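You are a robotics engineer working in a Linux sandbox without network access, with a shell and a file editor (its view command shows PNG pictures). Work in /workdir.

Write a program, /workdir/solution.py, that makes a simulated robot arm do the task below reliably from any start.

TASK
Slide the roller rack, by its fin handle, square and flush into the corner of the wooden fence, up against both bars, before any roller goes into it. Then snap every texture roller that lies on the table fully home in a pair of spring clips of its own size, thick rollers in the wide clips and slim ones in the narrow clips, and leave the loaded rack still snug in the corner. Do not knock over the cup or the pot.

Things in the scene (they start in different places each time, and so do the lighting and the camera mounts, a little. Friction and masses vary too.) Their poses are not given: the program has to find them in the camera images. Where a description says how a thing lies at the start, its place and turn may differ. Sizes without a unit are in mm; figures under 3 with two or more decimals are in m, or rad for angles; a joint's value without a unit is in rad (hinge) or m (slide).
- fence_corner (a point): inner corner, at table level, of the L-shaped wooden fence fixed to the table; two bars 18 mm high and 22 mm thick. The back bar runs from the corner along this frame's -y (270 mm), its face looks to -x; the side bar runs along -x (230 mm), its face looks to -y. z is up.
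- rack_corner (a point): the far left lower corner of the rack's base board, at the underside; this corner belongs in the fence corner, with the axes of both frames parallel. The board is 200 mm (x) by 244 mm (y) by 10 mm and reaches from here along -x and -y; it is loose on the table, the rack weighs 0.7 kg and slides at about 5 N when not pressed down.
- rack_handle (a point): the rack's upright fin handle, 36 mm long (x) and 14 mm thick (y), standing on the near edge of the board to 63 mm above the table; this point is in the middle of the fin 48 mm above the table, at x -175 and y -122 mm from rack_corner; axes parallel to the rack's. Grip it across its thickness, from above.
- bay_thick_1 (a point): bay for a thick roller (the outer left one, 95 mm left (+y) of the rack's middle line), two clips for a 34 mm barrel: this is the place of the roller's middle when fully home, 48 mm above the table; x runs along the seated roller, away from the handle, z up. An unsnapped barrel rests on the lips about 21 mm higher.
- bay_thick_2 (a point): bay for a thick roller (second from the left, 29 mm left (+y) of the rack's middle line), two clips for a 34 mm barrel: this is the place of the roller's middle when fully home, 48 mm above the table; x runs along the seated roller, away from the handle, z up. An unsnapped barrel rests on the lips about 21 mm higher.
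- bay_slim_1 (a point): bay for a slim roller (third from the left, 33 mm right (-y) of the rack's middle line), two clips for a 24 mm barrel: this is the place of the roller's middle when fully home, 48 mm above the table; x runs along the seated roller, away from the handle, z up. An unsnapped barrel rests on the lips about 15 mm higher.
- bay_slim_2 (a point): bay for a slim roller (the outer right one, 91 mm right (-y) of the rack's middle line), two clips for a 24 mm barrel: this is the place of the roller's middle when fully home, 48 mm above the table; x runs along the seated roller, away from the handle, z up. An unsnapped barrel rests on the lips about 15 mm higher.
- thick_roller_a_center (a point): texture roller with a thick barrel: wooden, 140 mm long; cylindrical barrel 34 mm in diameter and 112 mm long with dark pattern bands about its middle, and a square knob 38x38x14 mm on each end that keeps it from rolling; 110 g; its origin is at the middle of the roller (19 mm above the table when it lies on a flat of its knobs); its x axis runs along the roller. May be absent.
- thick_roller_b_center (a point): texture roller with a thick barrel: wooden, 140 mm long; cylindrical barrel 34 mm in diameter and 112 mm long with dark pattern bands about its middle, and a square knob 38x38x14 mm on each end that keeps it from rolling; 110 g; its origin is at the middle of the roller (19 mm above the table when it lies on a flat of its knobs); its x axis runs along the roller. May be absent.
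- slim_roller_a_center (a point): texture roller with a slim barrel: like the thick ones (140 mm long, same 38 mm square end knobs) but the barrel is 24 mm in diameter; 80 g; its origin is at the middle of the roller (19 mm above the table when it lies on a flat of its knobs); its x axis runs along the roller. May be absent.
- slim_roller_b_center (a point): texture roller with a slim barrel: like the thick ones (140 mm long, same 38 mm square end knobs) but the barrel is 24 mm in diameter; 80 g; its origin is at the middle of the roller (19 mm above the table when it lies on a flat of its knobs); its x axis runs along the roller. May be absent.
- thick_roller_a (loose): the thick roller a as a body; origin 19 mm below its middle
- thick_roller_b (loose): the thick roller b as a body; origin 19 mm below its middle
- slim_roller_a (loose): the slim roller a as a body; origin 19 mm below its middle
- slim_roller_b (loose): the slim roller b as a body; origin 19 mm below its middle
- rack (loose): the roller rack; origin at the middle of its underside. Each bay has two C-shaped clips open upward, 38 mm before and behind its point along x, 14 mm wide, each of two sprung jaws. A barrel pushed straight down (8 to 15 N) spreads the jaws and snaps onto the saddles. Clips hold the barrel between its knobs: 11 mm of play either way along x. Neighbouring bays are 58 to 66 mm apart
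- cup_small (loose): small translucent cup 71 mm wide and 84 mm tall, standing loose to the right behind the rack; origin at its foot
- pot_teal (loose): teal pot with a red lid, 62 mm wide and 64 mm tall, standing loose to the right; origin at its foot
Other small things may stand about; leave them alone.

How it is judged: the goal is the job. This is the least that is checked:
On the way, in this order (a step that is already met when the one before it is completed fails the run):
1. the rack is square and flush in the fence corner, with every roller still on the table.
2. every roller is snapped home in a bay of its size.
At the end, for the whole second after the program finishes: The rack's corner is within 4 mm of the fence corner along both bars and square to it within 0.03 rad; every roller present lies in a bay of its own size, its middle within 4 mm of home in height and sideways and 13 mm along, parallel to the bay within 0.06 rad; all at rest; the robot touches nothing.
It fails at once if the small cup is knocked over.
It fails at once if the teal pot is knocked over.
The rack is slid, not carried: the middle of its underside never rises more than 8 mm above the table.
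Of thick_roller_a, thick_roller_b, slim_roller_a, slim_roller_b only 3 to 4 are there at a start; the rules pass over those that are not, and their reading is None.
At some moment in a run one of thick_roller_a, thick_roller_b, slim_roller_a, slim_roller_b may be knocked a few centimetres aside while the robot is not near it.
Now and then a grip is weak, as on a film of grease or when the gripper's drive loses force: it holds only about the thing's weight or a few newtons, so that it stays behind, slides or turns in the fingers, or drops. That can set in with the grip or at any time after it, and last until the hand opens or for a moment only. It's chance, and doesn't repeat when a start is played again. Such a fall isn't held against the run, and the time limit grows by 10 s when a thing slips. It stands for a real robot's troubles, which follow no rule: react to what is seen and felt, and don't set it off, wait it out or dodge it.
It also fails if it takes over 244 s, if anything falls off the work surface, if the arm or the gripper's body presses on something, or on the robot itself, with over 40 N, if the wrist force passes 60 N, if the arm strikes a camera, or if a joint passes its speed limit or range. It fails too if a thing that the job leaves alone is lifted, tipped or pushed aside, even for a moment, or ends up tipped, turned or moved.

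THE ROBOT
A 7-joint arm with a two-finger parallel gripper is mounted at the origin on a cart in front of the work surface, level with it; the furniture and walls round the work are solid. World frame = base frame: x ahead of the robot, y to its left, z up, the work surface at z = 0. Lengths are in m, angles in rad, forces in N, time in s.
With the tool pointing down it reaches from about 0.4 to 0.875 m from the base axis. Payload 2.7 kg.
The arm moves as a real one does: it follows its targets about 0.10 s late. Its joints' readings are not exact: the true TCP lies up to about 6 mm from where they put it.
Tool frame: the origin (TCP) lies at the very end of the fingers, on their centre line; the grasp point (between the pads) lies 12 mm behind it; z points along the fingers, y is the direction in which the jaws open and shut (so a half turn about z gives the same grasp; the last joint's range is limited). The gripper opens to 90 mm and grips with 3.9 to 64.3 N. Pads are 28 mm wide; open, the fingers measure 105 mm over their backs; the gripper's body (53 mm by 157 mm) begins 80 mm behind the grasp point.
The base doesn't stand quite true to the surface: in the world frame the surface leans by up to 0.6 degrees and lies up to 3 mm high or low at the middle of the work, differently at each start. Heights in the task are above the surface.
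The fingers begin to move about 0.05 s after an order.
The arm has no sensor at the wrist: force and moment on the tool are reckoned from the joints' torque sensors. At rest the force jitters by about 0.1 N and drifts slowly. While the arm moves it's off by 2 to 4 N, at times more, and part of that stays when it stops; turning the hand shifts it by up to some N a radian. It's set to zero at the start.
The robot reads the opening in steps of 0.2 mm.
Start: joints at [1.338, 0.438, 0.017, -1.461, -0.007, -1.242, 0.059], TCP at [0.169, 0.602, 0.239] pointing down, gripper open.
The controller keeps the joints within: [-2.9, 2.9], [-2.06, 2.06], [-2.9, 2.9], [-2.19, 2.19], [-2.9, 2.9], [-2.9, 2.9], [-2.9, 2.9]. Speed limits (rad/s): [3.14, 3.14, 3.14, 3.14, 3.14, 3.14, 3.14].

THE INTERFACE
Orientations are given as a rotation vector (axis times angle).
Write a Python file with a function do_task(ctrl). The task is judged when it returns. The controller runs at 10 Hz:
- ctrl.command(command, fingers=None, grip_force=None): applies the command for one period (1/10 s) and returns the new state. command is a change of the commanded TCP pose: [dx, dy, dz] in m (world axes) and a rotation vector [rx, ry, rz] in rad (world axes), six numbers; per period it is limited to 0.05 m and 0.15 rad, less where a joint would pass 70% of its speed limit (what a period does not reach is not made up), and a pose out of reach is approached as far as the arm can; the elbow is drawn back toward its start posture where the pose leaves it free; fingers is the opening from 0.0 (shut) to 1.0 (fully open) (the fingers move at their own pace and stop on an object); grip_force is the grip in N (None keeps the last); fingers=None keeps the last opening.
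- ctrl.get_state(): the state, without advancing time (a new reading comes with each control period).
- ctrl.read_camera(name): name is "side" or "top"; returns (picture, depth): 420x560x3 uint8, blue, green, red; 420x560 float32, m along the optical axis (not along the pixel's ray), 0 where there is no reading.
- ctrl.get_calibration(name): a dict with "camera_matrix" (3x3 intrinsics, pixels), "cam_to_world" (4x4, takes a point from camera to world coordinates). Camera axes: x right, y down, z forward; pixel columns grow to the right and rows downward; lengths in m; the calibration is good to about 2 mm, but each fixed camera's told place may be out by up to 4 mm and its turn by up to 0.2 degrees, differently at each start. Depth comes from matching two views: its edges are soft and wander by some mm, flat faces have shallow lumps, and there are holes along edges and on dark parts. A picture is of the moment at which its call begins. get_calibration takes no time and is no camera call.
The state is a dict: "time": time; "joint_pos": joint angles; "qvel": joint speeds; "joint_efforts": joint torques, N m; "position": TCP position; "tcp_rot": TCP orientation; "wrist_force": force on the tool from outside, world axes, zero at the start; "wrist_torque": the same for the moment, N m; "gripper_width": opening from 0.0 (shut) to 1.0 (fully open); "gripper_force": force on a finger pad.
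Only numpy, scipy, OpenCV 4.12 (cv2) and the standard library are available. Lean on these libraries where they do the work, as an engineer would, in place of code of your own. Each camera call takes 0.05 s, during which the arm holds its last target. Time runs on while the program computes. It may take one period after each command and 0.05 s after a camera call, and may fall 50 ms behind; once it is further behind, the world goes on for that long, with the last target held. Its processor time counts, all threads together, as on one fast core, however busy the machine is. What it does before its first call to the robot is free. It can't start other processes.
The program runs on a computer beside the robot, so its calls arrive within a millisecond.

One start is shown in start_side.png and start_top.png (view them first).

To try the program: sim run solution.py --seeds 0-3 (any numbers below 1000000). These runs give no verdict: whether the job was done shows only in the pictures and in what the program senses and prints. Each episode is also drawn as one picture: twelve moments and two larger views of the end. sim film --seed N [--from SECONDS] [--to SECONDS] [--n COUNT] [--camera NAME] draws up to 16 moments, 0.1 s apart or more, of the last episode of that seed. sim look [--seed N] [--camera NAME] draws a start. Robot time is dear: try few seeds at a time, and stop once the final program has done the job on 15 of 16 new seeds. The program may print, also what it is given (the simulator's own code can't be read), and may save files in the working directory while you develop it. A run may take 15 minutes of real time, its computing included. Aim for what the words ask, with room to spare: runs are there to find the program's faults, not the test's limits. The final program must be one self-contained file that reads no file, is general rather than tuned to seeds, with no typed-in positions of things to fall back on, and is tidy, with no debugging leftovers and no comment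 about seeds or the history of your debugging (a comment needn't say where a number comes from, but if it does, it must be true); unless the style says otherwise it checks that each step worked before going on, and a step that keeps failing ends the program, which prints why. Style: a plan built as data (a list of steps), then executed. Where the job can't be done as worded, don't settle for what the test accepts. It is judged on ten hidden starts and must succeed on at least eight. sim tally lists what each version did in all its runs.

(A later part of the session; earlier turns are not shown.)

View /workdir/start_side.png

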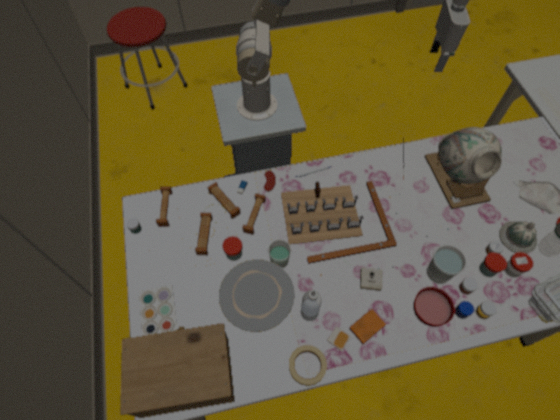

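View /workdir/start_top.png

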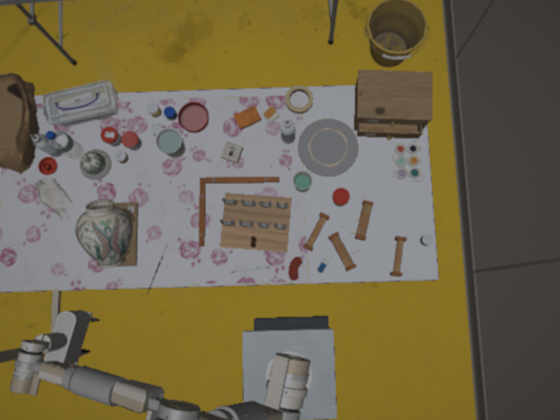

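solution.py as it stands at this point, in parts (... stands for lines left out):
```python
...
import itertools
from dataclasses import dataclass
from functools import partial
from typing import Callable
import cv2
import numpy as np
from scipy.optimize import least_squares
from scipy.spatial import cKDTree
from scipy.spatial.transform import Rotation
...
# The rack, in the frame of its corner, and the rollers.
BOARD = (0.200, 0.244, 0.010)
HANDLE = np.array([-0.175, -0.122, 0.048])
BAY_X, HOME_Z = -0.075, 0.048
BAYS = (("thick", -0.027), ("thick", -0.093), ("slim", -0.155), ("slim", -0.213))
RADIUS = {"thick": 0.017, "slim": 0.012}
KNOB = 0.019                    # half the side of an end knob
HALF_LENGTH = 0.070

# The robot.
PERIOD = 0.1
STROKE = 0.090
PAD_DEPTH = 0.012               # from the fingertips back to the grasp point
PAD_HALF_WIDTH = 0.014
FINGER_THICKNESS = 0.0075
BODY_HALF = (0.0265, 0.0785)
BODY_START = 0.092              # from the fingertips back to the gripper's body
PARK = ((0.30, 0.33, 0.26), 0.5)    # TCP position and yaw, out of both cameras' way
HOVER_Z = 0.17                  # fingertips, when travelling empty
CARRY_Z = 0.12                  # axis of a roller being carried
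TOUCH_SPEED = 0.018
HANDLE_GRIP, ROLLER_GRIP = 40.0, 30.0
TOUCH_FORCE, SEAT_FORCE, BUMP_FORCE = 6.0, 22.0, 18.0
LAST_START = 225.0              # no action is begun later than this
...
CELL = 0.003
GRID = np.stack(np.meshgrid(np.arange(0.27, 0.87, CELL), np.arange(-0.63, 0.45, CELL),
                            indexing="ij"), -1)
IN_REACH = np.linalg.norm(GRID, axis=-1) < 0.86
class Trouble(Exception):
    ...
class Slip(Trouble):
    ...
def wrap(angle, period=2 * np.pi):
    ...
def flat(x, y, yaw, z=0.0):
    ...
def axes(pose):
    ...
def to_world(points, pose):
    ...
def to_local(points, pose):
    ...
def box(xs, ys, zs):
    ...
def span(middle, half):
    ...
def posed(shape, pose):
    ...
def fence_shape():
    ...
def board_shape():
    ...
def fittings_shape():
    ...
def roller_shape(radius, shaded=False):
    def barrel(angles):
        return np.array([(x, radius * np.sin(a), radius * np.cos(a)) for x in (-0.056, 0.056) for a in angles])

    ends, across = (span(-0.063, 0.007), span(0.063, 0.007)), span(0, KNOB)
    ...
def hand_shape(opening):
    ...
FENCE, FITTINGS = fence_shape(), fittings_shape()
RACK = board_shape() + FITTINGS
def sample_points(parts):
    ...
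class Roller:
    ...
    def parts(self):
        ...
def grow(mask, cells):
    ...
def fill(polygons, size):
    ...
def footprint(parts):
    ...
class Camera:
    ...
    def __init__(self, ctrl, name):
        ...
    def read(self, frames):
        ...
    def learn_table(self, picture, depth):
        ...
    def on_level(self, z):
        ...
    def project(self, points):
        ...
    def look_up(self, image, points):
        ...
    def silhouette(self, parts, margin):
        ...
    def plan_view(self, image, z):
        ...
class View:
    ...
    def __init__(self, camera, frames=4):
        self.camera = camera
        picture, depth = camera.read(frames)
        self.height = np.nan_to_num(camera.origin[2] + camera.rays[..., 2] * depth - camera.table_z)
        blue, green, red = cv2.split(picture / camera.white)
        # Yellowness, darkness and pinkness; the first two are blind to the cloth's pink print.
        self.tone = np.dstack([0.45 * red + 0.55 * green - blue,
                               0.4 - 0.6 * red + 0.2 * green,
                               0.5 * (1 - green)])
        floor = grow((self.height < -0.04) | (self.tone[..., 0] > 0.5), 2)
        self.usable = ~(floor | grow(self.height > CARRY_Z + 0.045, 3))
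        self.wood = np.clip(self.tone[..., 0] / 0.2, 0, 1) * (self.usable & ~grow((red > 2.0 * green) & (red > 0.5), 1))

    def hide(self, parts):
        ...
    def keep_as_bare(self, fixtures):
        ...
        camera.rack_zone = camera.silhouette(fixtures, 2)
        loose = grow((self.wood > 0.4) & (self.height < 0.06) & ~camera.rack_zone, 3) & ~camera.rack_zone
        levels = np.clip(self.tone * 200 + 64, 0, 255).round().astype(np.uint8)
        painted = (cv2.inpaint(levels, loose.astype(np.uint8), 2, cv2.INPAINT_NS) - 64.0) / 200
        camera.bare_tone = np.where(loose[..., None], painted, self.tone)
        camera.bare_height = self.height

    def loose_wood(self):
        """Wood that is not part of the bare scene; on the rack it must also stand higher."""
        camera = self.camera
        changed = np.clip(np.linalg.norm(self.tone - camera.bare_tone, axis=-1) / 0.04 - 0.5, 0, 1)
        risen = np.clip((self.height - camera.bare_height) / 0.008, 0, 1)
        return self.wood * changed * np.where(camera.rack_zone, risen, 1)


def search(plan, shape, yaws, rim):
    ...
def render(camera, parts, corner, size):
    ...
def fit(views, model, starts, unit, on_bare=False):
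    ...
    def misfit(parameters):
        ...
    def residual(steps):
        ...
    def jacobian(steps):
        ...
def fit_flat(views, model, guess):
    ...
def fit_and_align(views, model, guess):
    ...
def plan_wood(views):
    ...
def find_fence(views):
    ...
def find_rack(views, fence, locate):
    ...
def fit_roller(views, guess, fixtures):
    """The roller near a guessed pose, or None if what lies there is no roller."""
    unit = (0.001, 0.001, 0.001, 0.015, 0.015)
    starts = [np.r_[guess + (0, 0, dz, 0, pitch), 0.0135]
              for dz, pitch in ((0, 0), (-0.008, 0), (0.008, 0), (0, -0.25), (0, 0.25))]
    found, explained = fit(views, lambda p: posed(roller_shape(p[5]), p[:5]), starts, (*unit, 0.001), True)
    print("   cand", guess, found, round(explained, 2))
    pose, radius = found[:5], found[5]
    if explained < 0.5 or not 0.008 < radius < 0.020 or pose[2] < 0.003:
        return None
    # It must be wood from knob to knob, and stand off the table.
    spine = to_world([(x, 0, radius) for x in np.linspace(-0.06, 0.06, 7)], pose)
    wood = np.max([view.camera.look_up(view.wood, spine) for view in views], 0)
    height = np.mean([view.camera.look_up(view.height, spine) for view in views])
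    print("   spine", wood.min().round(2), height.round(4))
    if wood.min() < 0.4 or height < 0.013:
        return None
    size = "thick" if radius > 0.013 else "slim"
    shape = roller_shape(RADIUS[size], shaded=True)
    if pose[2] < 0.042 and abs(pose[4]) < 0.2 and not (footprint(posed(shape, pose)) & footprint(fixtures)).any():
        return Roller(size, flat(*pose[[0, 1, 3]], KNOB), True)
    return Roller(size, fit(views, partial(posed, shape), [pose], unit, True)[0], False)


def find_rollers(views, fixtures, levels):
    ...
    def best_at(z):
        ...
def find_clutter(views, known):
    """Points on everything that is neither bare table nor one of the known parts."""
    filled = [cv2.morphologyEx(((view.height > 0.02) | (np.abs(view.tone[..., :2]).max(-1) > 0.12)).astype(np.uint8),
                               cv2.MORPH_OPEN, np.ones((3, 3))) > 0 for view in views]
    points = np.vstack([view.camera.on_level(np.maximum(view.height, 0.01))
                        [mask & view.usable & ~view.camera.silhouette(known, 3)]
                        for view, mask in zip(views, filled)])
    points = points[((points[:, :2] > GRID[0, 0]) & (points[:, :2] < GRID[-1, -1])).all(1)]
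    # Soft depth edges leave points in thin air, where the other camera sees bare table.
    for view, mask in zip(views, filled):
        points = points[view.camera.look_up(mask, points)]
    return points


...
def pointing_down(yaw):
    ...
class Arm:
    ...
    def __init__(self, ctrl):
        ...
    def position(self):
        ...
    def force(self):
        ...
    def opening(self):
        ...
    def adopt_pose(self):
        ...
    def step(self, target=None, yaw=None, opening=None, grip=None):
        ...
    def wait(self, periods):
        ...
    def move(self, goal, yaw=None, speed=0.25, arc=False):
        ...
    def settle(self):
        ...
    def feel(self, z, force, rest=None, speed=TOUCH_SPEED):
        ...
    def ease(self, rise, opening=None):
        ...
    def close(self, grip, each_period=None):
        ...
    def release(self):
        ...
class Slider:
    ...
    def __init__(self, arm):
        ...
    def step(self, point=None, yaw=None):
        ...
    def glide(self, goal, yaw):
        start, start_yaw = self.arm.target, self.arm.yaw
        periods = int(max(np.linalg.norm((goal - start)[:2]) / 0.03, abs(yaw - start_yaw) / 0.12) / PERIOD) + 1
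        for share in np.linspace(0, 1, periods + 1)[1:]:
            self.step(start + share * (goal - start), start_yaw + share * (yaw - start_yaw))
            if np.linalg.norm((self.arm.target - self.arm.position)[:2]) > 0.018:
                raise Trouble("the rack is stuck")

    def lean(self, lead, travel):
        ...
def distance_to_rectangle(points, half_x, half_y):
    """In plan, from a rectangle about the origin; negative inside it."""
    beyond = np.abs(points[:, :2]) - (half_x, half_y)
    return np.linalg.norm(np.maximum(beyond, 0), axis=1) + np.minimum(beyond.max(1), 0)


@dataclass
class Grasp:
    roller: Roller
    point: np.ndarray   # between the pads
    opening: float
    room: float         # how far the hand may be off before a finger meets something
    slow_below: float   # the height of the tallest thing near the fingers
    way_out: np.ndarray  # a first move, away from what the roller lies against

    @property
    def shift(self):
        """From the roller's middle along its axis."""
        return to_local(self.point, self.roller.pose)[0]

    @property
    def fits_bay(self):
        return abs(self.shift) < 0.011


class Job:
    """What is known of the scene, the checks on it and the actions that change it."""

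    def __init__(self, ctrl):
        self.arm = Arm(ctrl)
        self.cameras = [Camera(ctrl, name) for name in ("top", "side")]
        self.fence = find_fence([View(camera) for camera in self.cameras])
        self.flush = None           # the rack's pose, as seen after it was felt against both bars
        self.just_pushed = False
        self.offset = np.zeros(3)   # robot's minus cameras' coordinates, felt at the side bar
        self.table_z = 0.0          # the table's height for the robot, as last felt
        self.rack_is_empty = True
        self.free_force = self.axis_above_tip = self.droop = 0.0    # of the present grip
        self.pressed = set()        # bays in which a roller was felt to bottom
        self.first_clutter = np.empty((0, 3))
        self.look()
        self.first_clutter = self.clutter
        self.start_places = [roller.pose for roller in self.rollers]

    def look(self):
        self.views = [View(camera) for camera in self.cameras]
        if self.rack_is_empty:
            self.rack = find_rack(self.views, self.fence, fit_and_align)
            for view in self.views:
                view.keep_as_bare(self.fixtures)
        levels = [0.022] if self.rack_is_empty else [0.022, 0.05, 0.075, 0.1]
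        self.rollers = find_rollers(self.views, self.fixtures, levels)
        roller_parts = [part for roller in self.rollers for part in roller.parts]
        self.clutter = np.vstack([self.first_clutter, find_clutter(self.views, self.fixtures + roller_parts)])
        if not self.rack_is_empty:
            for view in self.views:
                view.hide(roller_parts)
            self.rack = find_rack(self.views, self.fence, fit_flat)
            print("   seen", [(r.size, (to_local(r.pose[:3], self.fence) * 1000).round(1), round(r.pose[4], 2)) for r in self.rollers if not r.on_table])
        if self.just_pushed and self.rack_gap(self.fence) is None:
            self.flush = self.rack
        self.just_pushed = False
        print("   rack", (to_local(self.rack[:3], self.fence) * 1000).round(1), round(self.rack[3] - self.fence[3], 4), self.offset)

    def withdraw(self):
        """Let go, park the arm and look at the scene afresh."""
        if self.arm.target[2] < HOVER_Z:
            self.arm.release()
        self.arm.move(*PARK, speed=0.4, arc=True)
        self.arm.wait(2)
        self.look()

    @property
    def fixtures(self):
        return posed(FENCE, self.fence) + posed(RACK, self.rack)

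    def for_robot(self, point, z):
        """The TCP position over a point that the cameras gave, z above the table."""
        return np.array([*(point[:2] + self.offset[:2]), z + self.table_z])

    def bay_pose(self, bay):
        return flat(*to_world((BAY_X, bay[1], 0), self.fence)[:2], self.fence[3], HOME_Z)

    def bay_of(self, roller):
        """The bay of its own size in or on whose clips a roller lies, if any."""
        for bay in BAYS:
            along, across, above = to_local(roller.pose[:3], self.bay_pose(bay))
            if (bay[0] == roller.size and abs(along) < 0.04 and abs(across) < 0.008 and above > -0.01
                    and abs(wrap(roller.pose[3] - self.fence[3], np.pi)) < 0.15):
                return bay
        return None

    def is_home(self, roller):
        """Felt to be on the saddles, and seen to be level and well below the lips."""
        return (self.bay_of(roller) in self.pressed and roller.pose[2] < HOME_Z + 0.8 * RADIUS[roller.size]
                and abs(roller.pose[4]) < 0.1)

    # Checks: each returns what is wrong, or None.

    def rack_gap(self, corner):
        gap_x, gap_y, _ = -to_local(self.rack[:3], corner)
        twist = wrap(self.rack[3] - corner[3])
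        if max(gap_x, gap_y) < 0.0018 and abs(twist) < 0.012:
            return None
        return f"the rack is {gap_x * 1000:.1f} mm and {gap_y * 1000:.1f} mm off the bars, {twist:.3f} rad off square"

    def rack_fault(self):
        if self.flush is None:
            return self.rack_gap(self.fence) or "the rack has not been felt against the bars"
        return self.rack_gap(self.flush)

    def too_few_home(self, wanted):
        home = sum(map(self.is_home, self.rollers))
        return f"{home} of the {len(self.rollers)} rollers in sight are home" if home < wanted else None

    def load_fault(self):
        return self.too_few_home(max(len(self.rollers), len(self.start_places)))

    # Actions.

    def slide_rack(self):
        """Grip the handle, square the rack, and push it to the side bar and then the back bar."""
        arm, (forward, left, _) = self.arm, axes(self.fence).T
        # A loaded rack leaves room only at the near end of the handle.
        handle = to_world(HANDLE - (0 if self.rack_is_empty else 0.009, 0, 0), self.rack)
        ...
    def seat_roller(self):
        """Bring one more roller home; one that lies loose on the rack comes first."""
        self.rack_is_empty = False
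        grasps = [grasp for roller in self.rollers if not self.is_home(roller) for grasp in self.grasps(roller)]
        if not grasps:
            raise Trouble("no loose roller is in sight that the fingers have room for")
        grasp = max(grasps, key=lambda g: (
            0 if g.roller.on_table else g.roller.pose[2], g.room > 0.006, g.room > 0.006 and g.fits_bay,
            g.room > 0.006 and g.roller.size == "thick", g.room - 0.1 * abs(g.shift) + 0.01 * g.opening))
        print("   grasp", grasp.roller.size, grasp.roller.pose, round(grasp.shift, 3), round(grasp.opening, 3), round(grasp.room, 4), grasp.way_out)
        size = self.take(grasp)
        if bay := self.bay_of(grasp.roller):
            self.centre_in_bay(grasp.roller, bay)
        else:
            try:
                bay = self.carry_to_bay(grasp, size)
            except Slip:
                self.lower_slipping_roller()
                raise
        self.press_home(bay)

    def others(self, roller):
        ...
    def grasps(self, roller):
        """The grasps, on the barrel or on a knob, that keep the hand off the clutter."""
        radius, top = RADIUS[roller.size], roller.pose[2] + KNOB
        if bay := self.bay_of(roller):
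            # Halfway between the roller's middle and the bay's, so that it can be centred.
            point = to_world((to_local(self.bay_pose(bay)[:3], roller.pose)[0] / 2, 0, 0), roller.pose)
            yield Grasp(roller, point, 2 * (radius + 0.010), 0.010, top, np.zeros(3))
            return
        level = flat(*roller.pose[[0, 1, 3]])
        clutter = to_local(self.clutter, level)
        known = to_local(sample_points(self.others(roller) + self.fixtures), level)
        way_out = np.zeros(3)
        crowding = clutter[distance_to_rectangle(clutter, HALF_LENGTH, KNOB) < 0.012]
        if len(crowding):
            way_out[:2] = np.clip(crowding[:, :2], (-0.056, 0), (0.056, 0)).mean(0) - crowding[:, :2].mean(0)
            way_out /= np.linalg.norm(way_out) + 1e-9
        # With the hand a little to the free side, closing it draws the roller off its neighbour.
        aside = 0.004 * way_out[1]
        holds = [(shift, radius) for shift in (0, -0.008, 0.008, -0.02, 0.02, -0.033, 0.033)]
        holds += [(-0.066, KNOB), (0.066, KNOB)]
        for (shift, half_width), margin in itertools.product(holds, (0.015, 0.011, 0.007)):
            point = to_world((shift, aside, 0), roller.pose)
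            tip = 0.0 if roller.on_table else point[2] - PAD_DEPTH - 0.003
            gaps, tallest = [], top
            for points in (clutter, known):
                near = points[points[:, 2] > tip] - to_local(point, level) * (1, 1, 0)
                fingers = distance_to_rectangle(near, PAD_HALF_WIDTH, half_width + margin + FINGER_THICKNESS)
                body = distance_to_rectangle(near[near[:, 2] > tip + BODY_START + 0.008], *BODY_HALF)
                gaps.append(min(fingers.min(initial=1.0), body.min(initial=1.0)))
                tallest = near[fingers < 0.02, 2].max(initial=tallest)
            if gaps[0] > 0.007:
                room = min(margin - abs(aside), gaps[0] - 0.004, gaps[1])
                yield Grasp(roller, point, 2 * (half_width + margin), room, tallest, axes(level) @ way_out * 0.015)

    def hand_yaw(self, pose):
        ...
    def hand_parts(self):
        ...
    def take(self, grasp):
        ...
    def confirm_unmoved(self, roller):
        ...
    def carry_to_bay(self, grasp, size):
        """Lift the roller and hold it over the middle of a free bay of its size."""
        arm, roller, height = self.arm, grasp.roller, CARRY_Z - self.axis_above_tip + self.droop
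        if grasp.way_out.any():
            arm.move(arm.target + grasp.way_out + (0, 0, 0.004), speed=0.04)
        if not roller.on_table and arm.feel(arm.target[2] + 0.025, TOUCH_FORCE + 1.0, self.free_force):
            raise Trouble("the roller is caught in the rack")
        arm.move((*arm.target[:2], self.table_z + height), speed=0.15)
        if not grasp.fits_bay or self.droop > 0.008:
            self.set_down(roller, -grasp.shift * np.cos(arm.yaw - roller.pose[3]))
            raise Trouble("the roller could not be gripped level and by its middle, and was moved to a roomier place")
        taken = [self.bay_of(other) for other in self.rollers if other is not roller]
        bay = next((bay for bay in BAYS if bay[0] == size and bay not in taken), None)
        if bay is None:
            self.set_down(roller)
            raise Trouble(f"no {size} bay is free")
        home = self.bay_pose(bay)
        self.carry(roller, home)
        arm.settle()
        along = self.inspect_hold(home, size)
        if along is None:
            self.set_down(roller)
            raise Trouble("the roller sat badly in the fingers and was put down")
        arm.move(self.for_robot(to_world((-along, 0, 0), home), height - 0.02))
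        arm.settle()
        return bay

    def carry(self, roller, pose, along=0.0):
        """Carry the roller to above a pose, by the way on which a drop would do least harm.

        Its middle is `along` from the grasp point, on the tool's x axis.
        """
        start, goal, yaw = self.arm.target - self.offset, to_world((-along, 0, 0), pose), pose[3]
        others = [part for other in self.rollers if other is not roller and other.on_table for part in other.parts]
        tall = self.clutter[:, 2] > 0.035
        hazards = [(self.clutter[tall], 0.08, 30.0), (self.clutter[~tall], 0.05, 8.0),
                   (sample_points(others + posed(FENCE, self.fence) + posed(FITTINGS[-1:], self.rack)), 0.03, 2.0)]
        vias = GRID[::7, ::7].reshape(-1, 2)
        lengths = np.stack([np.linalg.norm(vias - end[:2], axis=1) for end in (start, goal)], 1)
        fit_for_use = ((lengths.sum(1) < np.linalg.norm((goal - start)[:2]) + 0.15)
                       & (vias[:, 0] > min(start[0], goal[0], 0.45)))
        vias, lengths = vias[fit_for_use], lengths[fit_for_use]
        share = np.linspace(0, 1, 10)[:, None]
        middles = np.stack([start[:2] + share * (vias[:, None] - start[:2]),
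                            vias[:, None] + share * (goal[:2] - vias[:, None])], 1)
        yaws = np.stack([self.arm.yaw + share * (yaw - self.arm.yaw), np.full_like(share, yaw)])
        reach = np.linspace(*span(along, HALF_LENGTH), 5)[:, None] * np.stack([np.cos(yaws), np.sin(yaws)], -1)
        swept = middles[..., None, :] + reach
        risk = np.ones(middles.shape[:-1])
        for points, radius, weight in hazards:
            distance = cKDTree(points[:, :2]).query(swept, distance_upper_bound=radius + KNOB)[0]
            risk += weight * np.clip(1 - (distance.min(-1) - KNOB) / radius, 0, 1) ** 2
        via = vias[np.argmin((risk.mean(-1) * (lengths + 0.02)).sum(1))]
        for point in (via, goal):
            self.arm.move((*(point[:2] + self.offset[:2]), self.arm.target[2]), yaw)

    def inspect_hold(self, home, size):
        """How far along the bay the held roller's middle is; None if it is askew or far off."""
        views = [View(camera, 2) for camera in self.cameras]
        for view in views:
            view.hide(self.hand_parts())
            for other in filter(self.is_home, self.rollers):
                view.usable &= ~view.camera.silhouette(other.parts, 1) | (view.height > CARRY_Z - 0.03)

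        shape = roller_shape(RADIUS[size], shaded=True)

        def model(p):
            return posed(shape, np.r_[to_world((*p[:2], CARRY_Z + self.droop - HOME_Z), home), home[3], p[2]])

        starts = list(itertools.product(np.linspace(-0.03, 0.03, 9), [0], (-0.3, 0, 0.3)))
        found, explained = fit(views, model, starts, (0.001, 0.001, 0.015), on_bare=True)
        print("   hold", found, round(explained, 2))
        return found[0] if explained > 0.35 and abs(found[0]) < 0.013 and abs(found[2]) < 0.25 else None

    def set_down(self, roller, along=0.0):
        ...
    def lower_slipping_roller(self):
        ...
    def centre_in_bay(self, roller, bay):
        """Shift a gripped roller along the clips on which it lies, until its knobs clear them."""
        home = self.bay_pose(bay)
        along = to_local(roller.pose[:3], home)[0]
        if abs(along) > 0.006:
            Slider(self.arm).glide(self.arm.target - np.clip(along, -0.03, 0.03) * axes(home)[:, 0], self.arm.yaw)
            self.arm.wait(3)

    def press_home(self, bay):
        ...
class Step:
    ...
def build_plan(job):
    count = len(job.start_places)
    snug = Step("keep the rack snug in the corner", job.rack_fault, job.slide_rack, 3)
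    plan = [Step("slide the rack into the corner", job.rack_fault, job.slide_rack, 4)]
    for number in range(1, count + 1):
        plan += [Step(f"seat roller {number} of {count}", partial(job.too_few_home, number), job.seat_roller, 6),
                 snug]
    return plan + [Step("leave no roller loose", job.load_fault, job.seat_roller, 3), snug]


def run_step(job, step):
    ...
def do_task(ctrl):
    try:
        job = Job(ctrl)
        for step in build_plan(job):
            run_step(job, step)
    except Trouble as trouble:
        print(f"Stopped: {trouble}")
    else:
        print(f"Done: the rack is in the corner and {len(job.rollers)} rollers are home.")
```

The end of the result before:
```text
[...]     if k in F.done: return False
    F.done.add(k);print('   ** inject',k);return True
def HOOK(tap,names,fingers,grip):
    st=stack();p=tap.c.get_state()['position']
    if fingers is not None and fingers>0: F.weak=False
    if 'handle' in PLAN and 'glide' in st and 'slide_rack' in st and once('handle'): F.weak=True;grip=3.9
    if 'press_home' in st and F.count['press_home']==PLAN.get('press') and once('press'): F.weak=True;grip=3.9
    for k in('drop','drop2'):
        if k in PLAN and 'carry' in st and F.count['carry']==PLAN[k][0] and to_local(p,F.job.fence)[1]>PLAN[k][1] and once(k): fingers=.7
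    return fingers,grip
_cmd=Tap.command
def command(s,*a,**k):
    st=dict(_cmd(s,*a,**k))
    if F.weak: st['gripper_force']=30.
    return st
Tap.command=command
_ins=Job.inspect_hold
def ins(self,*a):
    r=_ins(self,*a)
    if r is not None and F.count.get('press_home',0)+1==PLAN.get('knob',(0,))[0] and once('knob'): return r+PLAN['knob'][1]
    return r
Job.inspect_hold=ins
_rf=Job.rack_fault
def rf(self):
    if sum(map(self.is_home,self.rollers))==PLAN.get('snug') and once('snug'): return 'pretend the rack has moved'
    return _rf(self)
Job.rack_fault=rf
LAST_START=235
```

```bash
cd /workdir && cp solution.py dev/solution_debug.py && python3 - <<'EOF'
import re
s=open('solution.py').read()
s=''.join(l for l in s.splitlines(True) if not re.match(r'\s*print\("   ',l))
def rep(a,b):
    global s
    assert s.count(a)==1,(s.count(a),a)
    s=s.replace(a,b)
rep('''        self.wood = np.clip(self.tone[..., 0] / 0.2, 0, 1) * (self.usable & ~grow((red > 2.0 * green) & (red > 0.5), 1))
''','''        red_plastic = grow((red > 2.0 * green) & (red > 0.5), 1)
        self.wood = np.clip(self.tone[..., 0] / 0.2, 0, 1) * (self.usable & ~red_plastic)
''')
rep('''        return np.array([(x, radius * np.sin(a), radius * np.cos(a)) for x in (-0.056, 0.056) for a in angles])
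''','''        return np.array([(x, radius * np.sin(a), radius * np.cos(a))
                         for x in span(0, HALF_BARREL) for a in angles])
''')
rep('''HALF_LENGTH = 0.070
''','''HALF_LENGTH, HALF_BARREL = 0.070, 0.056
''')
rep('''    if pose[2] < 0.042 and abs(pose[4]) < 0.2 and not (footprint(posed(shape, pose)) & footprint(fixtures)).any():
''','''    over_fixtures = (footprint(posed(shape, pose)) & footprint(fixtures)).any()
    if pose[2] < 0.042 and abs(pose[4]) < 0.2 and not over_fixtures:
''')
rep('''    filled = [cv2.morphologyEx(((view.height > 0.02) | (np.abs(view.tone[..., :2]).max(-1) > 0.12)).astype(np.uint8),
                               cv2.MORPH_OPEN, np.ones((3, 3))) > 0 for view in views]
''','''    filled = [view.not_table() for view in views]
''')
rep('''    def loose_wood(self):''','''    def not_table(self):
        unlike = (self.height > 0.02) | (np.abs(self.tone[..., :2]).max(-1) > 0.12)
        return cv2.morphologyEx(unlike.astype(np.uint8), cv2.MORPH_OPEN, np.ones((3, 3))) > 0

    def loose_wood(self):''')
rep('''        periods = int(max(np.linalg.norm((goal - start)[:2]) / 0.03, abs(yaw - start_yaw) / 0.12) / PERIOD) + 1
        for share in np.linspace(0, 1, periods + 1)[1:]:
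''','''        duration = max(np.linalg.norm((goal - start)[:2]) / 0.03, abs(yaw - start_yaw) / 0.12)
        for share in np.linspace(0, 1, int(duration / PERIOD) + 2)[1:]:
''')
rep('''    def bay_pose(self, bay):
        return flat(*to_world((BAY_X, bay[1], 0), self.fence)[:2], self.fence[3], HOME_Z)
''','''    def bay_pose(self, bay):
        """Reckoned from the fence, unless the rack is seen to have left it."""
        corner = self.fence + (self.rack - self.flush if self.rack_fault() else 0)
        return flat(*to_world((BAY_X, bay[1], 0), corner)[:2], corner[3], HOME_Z)
''')
rep('''            along, across, above = to_local(roller.pose[:3], self.bay_pose(bay))
            if (bay[0] == roller.size and abs(along) < 0.04 and abs(across) < 0.008 and above > -0.01
                    and abs(wrap(roller.pose[3] - self.fence[3], np.pi)) < 0.15):
''','''            home = self.bay_pose(bay)
            along, across, above = to_local(roller.pose[:3], home)
            if (bay[0] == roller.size and abs(along) < 0.04 and abs(across) < 0.008 and above > -0.01
                    and abs(wrap(roller.pose[3] - home[3], np.pi)) < 0.15):
''')
rep('''        """Felt to be on the saddles, and seen to be level and well below the lips."""
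        return (self.bay_of(roller) in self.pressed and roller.pose[2] < HOME_Z + 0.8 * RADIUS[roller.size]
                and abs(roller.pose[4]) < 0.1)
''','''        """Felt to be on the saddles, and seen to be level, below the lips and with free knobs."""
        bay = self.bay_of(roller)
        if bay not in self.pressed:
            return False
        along, _, above = to_local(roller.pose[:3], self.bay_pose(bay))
        return abs(along) < 0.013 and above < 0.8 * RADIUS[roller.size] and abs(roller.pose[4]) < 0.1
''')
rep('''        return f"the rack is {gap_x * 1000:.1f} mm and {gap_y * 1000:.1f} mm off the bars, {twist:.3f} rad off square"
''','''        return (f"the rack is {gap_x * 1000:.1f} mm and {gap_y * 1000:.1f} mm off the bars, "
                f"{twist:.3f} rad off square")
''')
rep('''        grasps = [grasp for roller in self.rollers if not self.is_home(roller) for grasp in self.grasps(roller)]
''','''        loose = [roller for roller in self.rollers if not self.is_home(roller)]
        grasps = [grasp for roller in loose for grasp in self.grasps(roller)]
''')
rep('''        grasp = max(grasps, key=lambda g: (
            0 if g.roller.on_table else g.roller.pose[2], g.room > 0.006, g.room > 0.006 and g.fits_bay,
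            g.room > 0.006 and g.roller.size == "thick", g.room - 0.1 * abs(g.shift) + 0.01 * g.opening))
''','''        grasp = max(grasps, key=Grasp.merit)
''')
rep('''    @property
    def fits_bay(self):
        return abs(self.shift) < 0.011
''','''    @property
    def fits_bay(self):
        """Near enough to the middle for the fingers to pass between a bay's clips."""
        return abs(self.shift) < 0.011

    def merit(self):
        """The uppermost roller first, then roomy grasps by the middle, thick rollers before slim."""
        roomy = self.room > 0.006
        return (0 if self.roller.on_table else self.roller.pose[2], roomy, roomy and self.fits_bay,
                roomy and self.roller.size == "thick",
                self.room - 0.1 * abs(self.shift) + 0.01 * self.opening)
''')
rep('''    point: np.ndarray   # between the pads
    opening: float
    room: float         # how far the hand may be off before a finger meets something
    slow_below: float   # the height of the tallest thing near the fingers
    way_out: np.ndarray  # a first move, away from what the roller lies against
''','''    point: np.ndarray       # between the pads
    opening: float
    room: float             # how far the hand may be off before a finger meets something
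    slow_below: float       # the height of the tallest thing near the fingers
    way_out: np.ndarray     # a first move, away from what the roller lies against
''')
rep('''            way_out[:2] = np.clip(crowding[:, :2], (-0.056, 0), (0.056, 0)).mean(0) - crowding[:, :2].mean(0)
''','''            on_axis = np.clip(crowding[:, :2], (-HALF_BARREL, 0), (HALF_BARREL, 0))
            way_out[:2] = (on_axis - crowding[:, :2]).mean(0)
''')
rep('''        holds += [(-0.066, KNOB), (0.066, KNOB)]
''','''        holds += [(-0.066, KNOB), (0.066, KNOB)]
        first_move = axes(level) @ way_out * 0.015
''')
rep('''            gaps, tallest = [], top
''','''            opening, gaps, tallest = 2 * (half_width + margin), [], top
''')
rep('''distance_to_rectangle(near, PAD_HALF_WIDTH, half_width + margin + FINGER_THICKNESS)''','''distance_to_rectangle(near, PAD_HALF_WIDTH, opening / 2 + FINGER_THICKNESS)''')
rep('''                yield Grasp(roller, point, 2 * (half_width + margin), room, tallest, axes(level) @ way_out * 0.015)
''','''                yield Grasp(roller, point, opening, room, tallest, first_move)
''')
rep('''raise Trouble("the roller could not be gripped level and by its middle, and was moved to a roomier place")''',
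    '''raise Trouble("the roller could not be gripped level and by its middle, and was laid aside")''')
rep('''        others = [part for other in self.rollers if other is not roller and other.on_table for part in other.parts]
        tall = self.clutter[:, 2] > 0.035
        hazards = [(self.clutter[tall], 0.08, 30.0), (self.clutter[~tall], 0.05, 8.0),
                   (sample_points(others + posed(FENCE, self.fence) + posed(FITTINGS[-1:], self.rack)), 0.03, 2.0)]
''','''        awkward = posed(FENCE, self.fence) + posed(FITTINGS[-1:], self.rack)
        awkward += [part for other in self.rollers if other is not roller and other.on_table
                    for part in other.parts]
        tall = self.clutter[:, 2] > 0.035
        hazards = [(self.clutter[tall], 0.08, 30.0), (self.clutter[~tall], 0.05, 8.0),
                   (sample_points(awkward), 0.03, 2.0)]
''')
rep('''        reach = np.linspace(*span(along, HALF_LENGTH), 5)[:, None] * np.stack([np.cos(yaws), np.sin(yaws)], -1)
        swept = middles[..., None, :] + reach
''','''        directions = np.stack([np.cos(yaws), np.sin(yaws)], -1)
        swept = middles[..., None, :] + np.linspace(*span(along, HALF_LENGTH), 5)[:, None] * directions
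''')
rep('''            return posed(shape, np.r_[to_world((*p[:2], CARRY_Z + self.droop - HOME_Z), home), home[3], p[2]])
''','''            middle = to_world((*p[:2], CARRY_Z + self.droop - HOME_Z), home)
            return posed(shape, np.r_[middle, home[3], p[2]])
''')
rep('''        found, explained = fit(views, model, starts, (0.001, 0.001, 0.015), on_bare=True)
        return found[0] if explained > 0.35 and abs(found[0]) < 0.013 and abs(found[2]) < 0.25 else None
''','''        (along, _, pitch), explained = fit(views, model, starts, (0.001, 0.001, 0.015), on_bare=True)
        return along if explained > 0.35 and abs(along) < 0.013 and abs(pitch) < 0.25 else None
''')
rep('''            Slider(self.arm).glide(self.arm.target - np.clip(along, -0.03, 0.03) * axes(home)[:, 0], self.arm.yaw)
''','''            goal = self.arm.target - np.clip(along, -0.03, 0.03) * axes(home)[:, 0]
            Slider(self.arm).glide(goal, self.arm.yaw)
''')
rep('''        self.free_force = self.axis_above_tip = self.droop = 0.0    # of the present grip
''','''        self.free_force = 0.0       # the vertical force read just before the present grip
        self.axis_above_tip = 0.0   # the held roller's axis, above the fingertips
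        self.droop = 0.0            # how far its lower end hangs below the grasp point
''')
rep('''    # Actions.
''','''    def report(self):
        """Where the cameras last saw the rack and the seated rollers."""
        x, y, _ = 1000 * to_local(self.rack[:3], self.fence)
        yield f"rack: ({x:+.1f}, {y:+.1f}) mm and {self.rack[3] - self.fence[3]:+.3f} rad from the corner"
        for roller in filter(self.is_home, self.rollers):
            x, y, z = 1000 * to_local(roller.pose[:3], self.bay_pose(self.bay_of(roller)))
            yield f"{roller.size} roller: ({x:+.1f}, {y:+.1f}, {z:+.1f}) mm from home"

    # Actions.
''')
rep('''        plan += [Step(f"seat roller {number} of {count}", partial(job.too_few_home, number), job.seat_roller, 6),
                 snug]
''','''        seat = Step(f"seat roller {number} of {count}", partial(job.too_few_home, number), job.seat_roller, 6)
        plan += [seat, snug]
''')
rep('''        print(f"Done: the rack is in the corner and {len(job.rollers)} rollers are home.")
''','''        print(f"{job.arm.state['time']:5.1f} s  done; as the cameras see it:", *job.report(), sep="\\n  ")
''')
open('solution.py','w').write(s)
EOF
awk 'length>110{print FILENAME":"NR": "length}' solution.py; python3 -m pyflakes solution.py 2>&1 | head; python3 -c "import ast;ast.parse(open('solution.py').read())"; grep -n "print" solution.py
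```

```text
152:    cells = [GRID[footprint([part])] for part in parts]
181:def footprint(parts):
248:        # Yellowness, darkness and pinkness; the first two are blind to the cloth's pink print.
283:    """The score and pose with which the shape's footprint best stands out in a plan view."""
387:    wood[grow(footprint(posed(board_shape(), rack)), 1)] = 0
396:    wood[footprint(bars)] = 0
420:    over_fixtures = (footprint(posed(shape, pose)) & footprint(fixtures)).any()
1029:        print(f"{job.arm.state['time']:5.1f} s  {step.name}: {fault}")
1033:            print(f"{job.arm.state['time']:5.1f} s    {trouble}")
1043:        print(f"Stopped: {trouble}")
1045:        print(f"{job.arm.state['time']:5.1f} s  done; as the cameras see it:", *job.report(), sep="\n  ")
```

```bash
cd /workdir && time sim run solution.py --seeds 100-103
```

```text
seed 100: ran (149.37 s, 14.07 s of it while the program computed)
  peaks (forces smoothed over 0.04 s; joint_speed as a share of its limit): {'wrist_N': 36.62, 'joint_speed': 0.46}
  printed:
      0.0 s  slide the rack into the corner: the rack is 63.2 mm and 36.4 mm off the bars, 0.043 rad off square
     21.4 s  seat roller 1 of 4: 0 of the 4 rollers in sight are home
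     43.5 s  seat roller 2 of 4: 1 of the 4 rollers in sight are home
     68.2 s  seat roller 3 of 4: 2 of the 4 rollers in sight are home
     85.7 s    the grip gave way
     88.5 s  seat roller 3 of 4: 2 of the 4 rollers in sight are home
    107.7 s  seat roller 4 of 4: 3 of the 4 rollers in sight are home
    118.7 s    the grip gave way
    123.1 s  seat roller 4 of 4: 3 of the 4 rollers in sight are home
    145.6 s  done; as the cameras see it:
      rack: (+0.7, +2.8) mm and +0.003 rad from the corner
      thick roller: (-1.6, +1.6, +2.1) mm from home
      thick roller: (+3.4, +2.0, +3.0) mm from home
      slim roller: (+3.4, +1.8, +4.1) mm from home
      slim roller: (-0.1, +1.9, +1.8) mm from home
seed 101: ran (115.98 s, 11.08 s of it while the program computed)
  peaks (forces smoothed over 0.04 s; joint_speed as a share of its limit): {'wrist_N': 42.86, 'joint_speed': 0.41}
  printed:
      0.0 s  slide the rack into the corner: the rack is 45.6 mm and 59.1 mm off the bars, -0.060 rad off square
     21.3 s  seat roller 1 of 4: 0 of the 4 rollers in sight are home
     43.9 s  seat roller 2 of 4: 1 of the 4 rollers in sight are home
     66.6 s  seat roller 3 of 4: 2 of the 4 rollers in sight are home
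     90.5 s  seat roller 4 of 4: 3 of the 4 rollers in sight are home
    112.3 s  done; as the cameras see it:
      rack: (+2.0, +3.5) mm and +0.003 rad from the corner
      slim roller: (-0.5, +2.6, +2.5) mm from home
      thick roller: (-0.0, +2.0, +2.9) mm from home
      thick roller: (+2.5, +1.9, +3.3) mm from home
      slim roller: (+1.7, +2.4, +0.6) mm from home
seed 102: ran (90.57 s, 7.67 s of it while the program computed)
  peaks (forces smoothed over 0.04 s; joint_speed as a share of its limit): {'wrist_N': 37.89, 'joint_speed': 0.23}
  printed:
      0.0 s  slide the rack into the corner: the rack is 47.4 mm and 63.0 mm off the bars, 0.031 rad off square
     21.3 s  seat roller 1 of 3: 0 of the 3 rollers in sight are home
     43.2 s  seat roller 2 of 3: 1 of the 3 rollers in sight are home
     66.0 s  seat roller 3 of 3: 2 of the 3 rollers in sight are home
     87.2 s  done; as the cameras see it:
      rack: (-0.3, +0.8) mm and -0.002 rad from the corner
      thick roller: (+0.8, +1.9, +1.8) mm from home
      thick roller: (+2.1, +1.1, +3.4) mm from home
      slim roller: (+1.1, +0.9, +4.6) mm from home
seed 103: ran (131.75 s, 13.75 s of it while the program computed)
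  peaks (forces smoothed over 0.04 s; joint_speed as a share of its limit): {'wrist_N': 33.14, 'joint_speed': 0.25}
  printed:
      0.0 s  slide the rack into the corner: the rack is 23.4 mm and 65.8 mm off the bars, -0.122 rad off square
     19.6 s  seat roller 1 of 4: 0 of the 4 rollers in sight are home
     30.4 s    the grip gave way
     34.5 s  seat roller 1 of 4: 0 of the 4 rollers in sight are home
     57.6 s  seat roller 2 of 4: 1 of the 3 rollers in sight are home
     80.2 s  seat roller 3 of 4: 2 of the 4 rollers in sight are home
    103.7 s  seat roller 4 of 4: 3 of the 4 rollers in sight are home
    127.7 s  done; as the cameras see it:
      rack: (+0.8, +1.6) mm and +0.001 rad from the corner
      thick roller: (+2.6, +0.9, +4.7) mm from home
      slim roller: (+3.7, +0.8, +3.8) mm from home
      thick roller: (+1.5, +0.8, +4.6) mm from home
      slim roller: (+0.7, +0.8, +4.1) mm from home
seed 100 drawn, picture: /workdir/pics/film_28_100.png
seed 101 drawn, picture: /workdir/pics/film_28_101.png
seed 102 drawn, picture: /workdir/pics/film_28_102.png
seed 103 drawn, picture: /workdir/pics/film_28_103.png
4 run

real	5m0.687s
user	0m0.036s
sys	0m0.003s
```

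View /workdir/pics/film_28_100.png

View /workdir/pics/film_28_101.png

View /workdir/pics/film_28_103.png

```bash
cd /workdir && sim tally | tail -2
```

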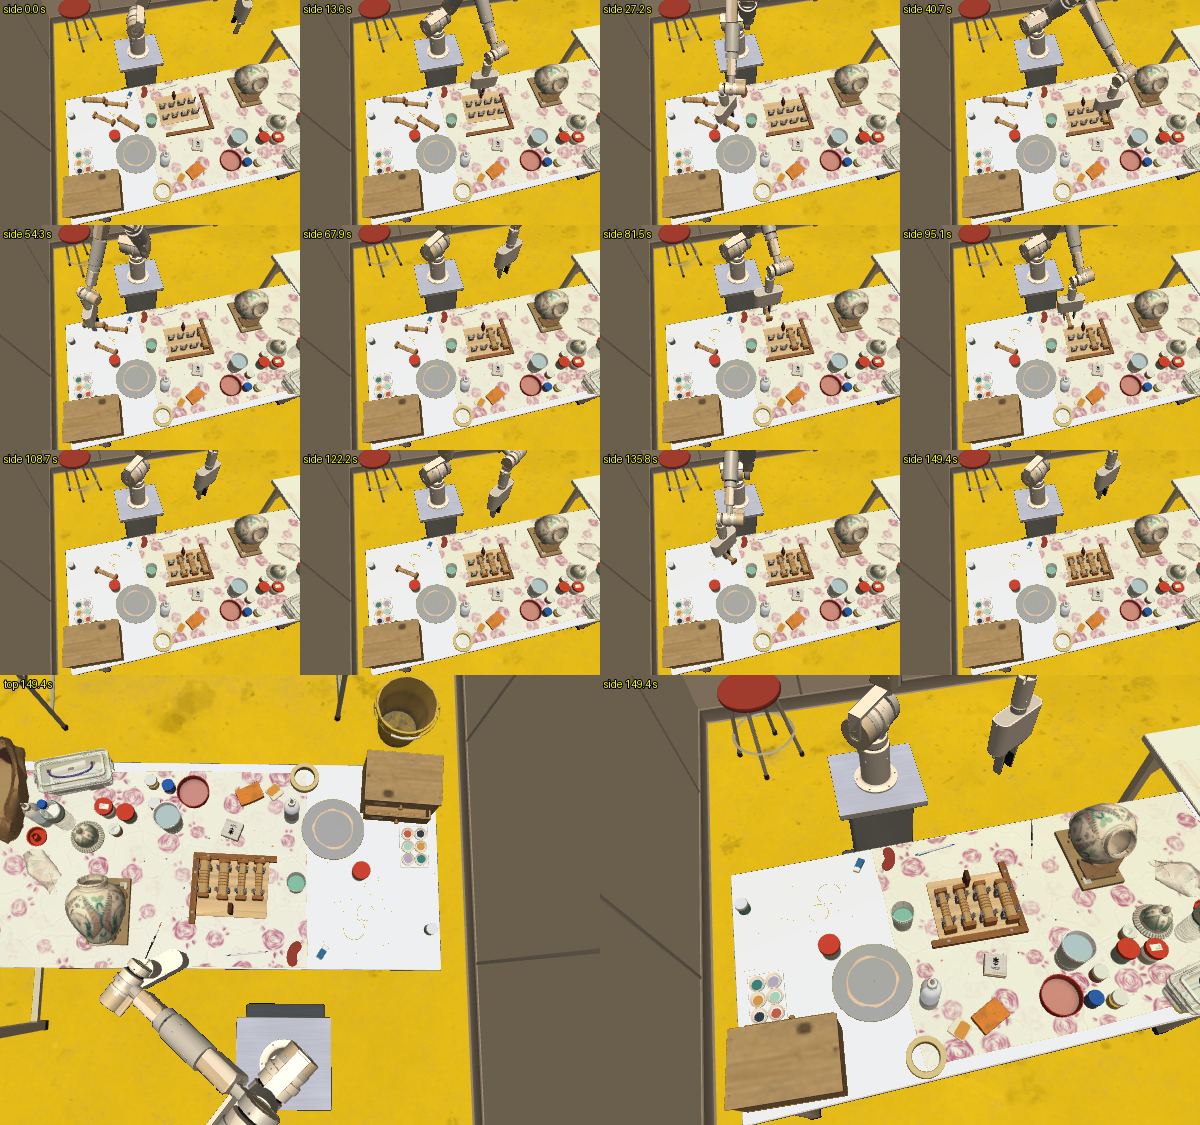

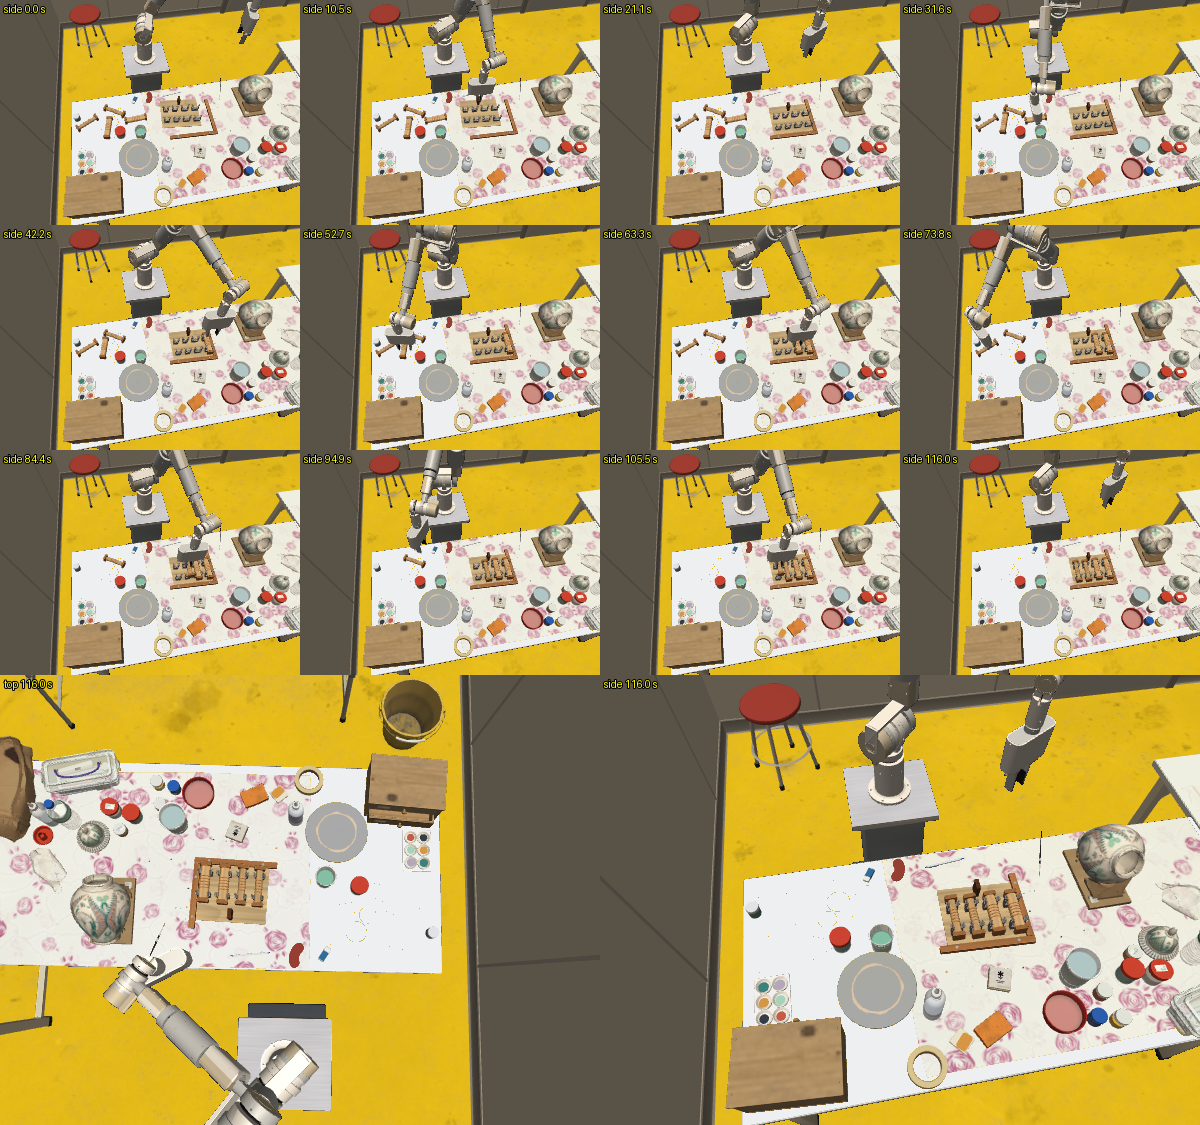

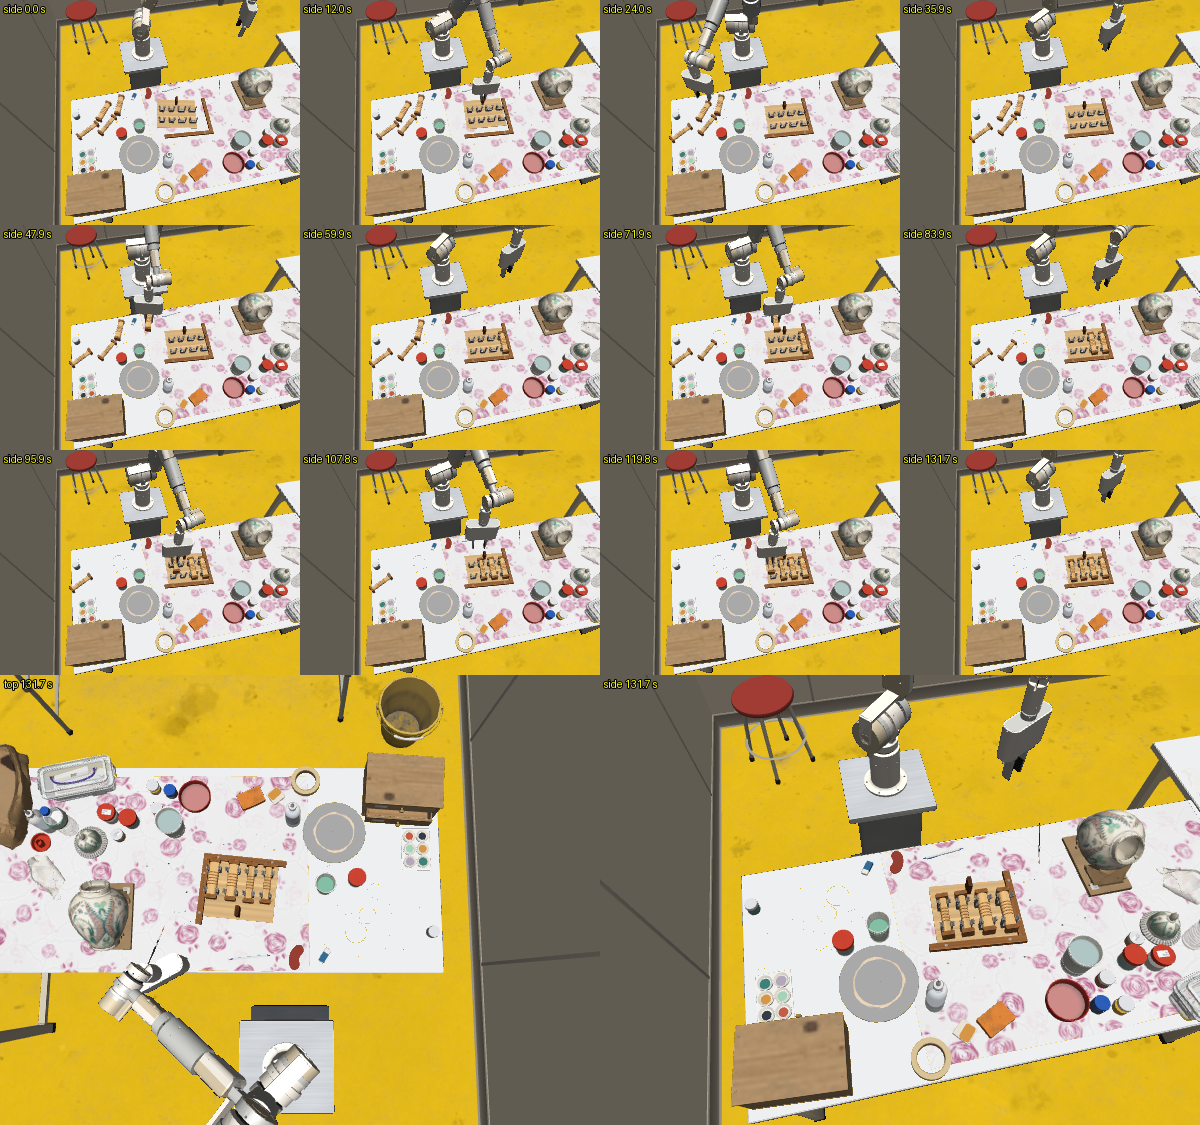

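```text
version 10, dev/fb.py: 1 runs, on seeds 11; peak wrist force 35 N, highest fall 32 mm, largest shift of a thing to be left alone 0 mm
version 11, solution.py as it stands: 4 runs, on seeds 100-103; peak wrist force 43 N, highest fall 6 mm, largest shift of a thing to be left alone 0 mm
```

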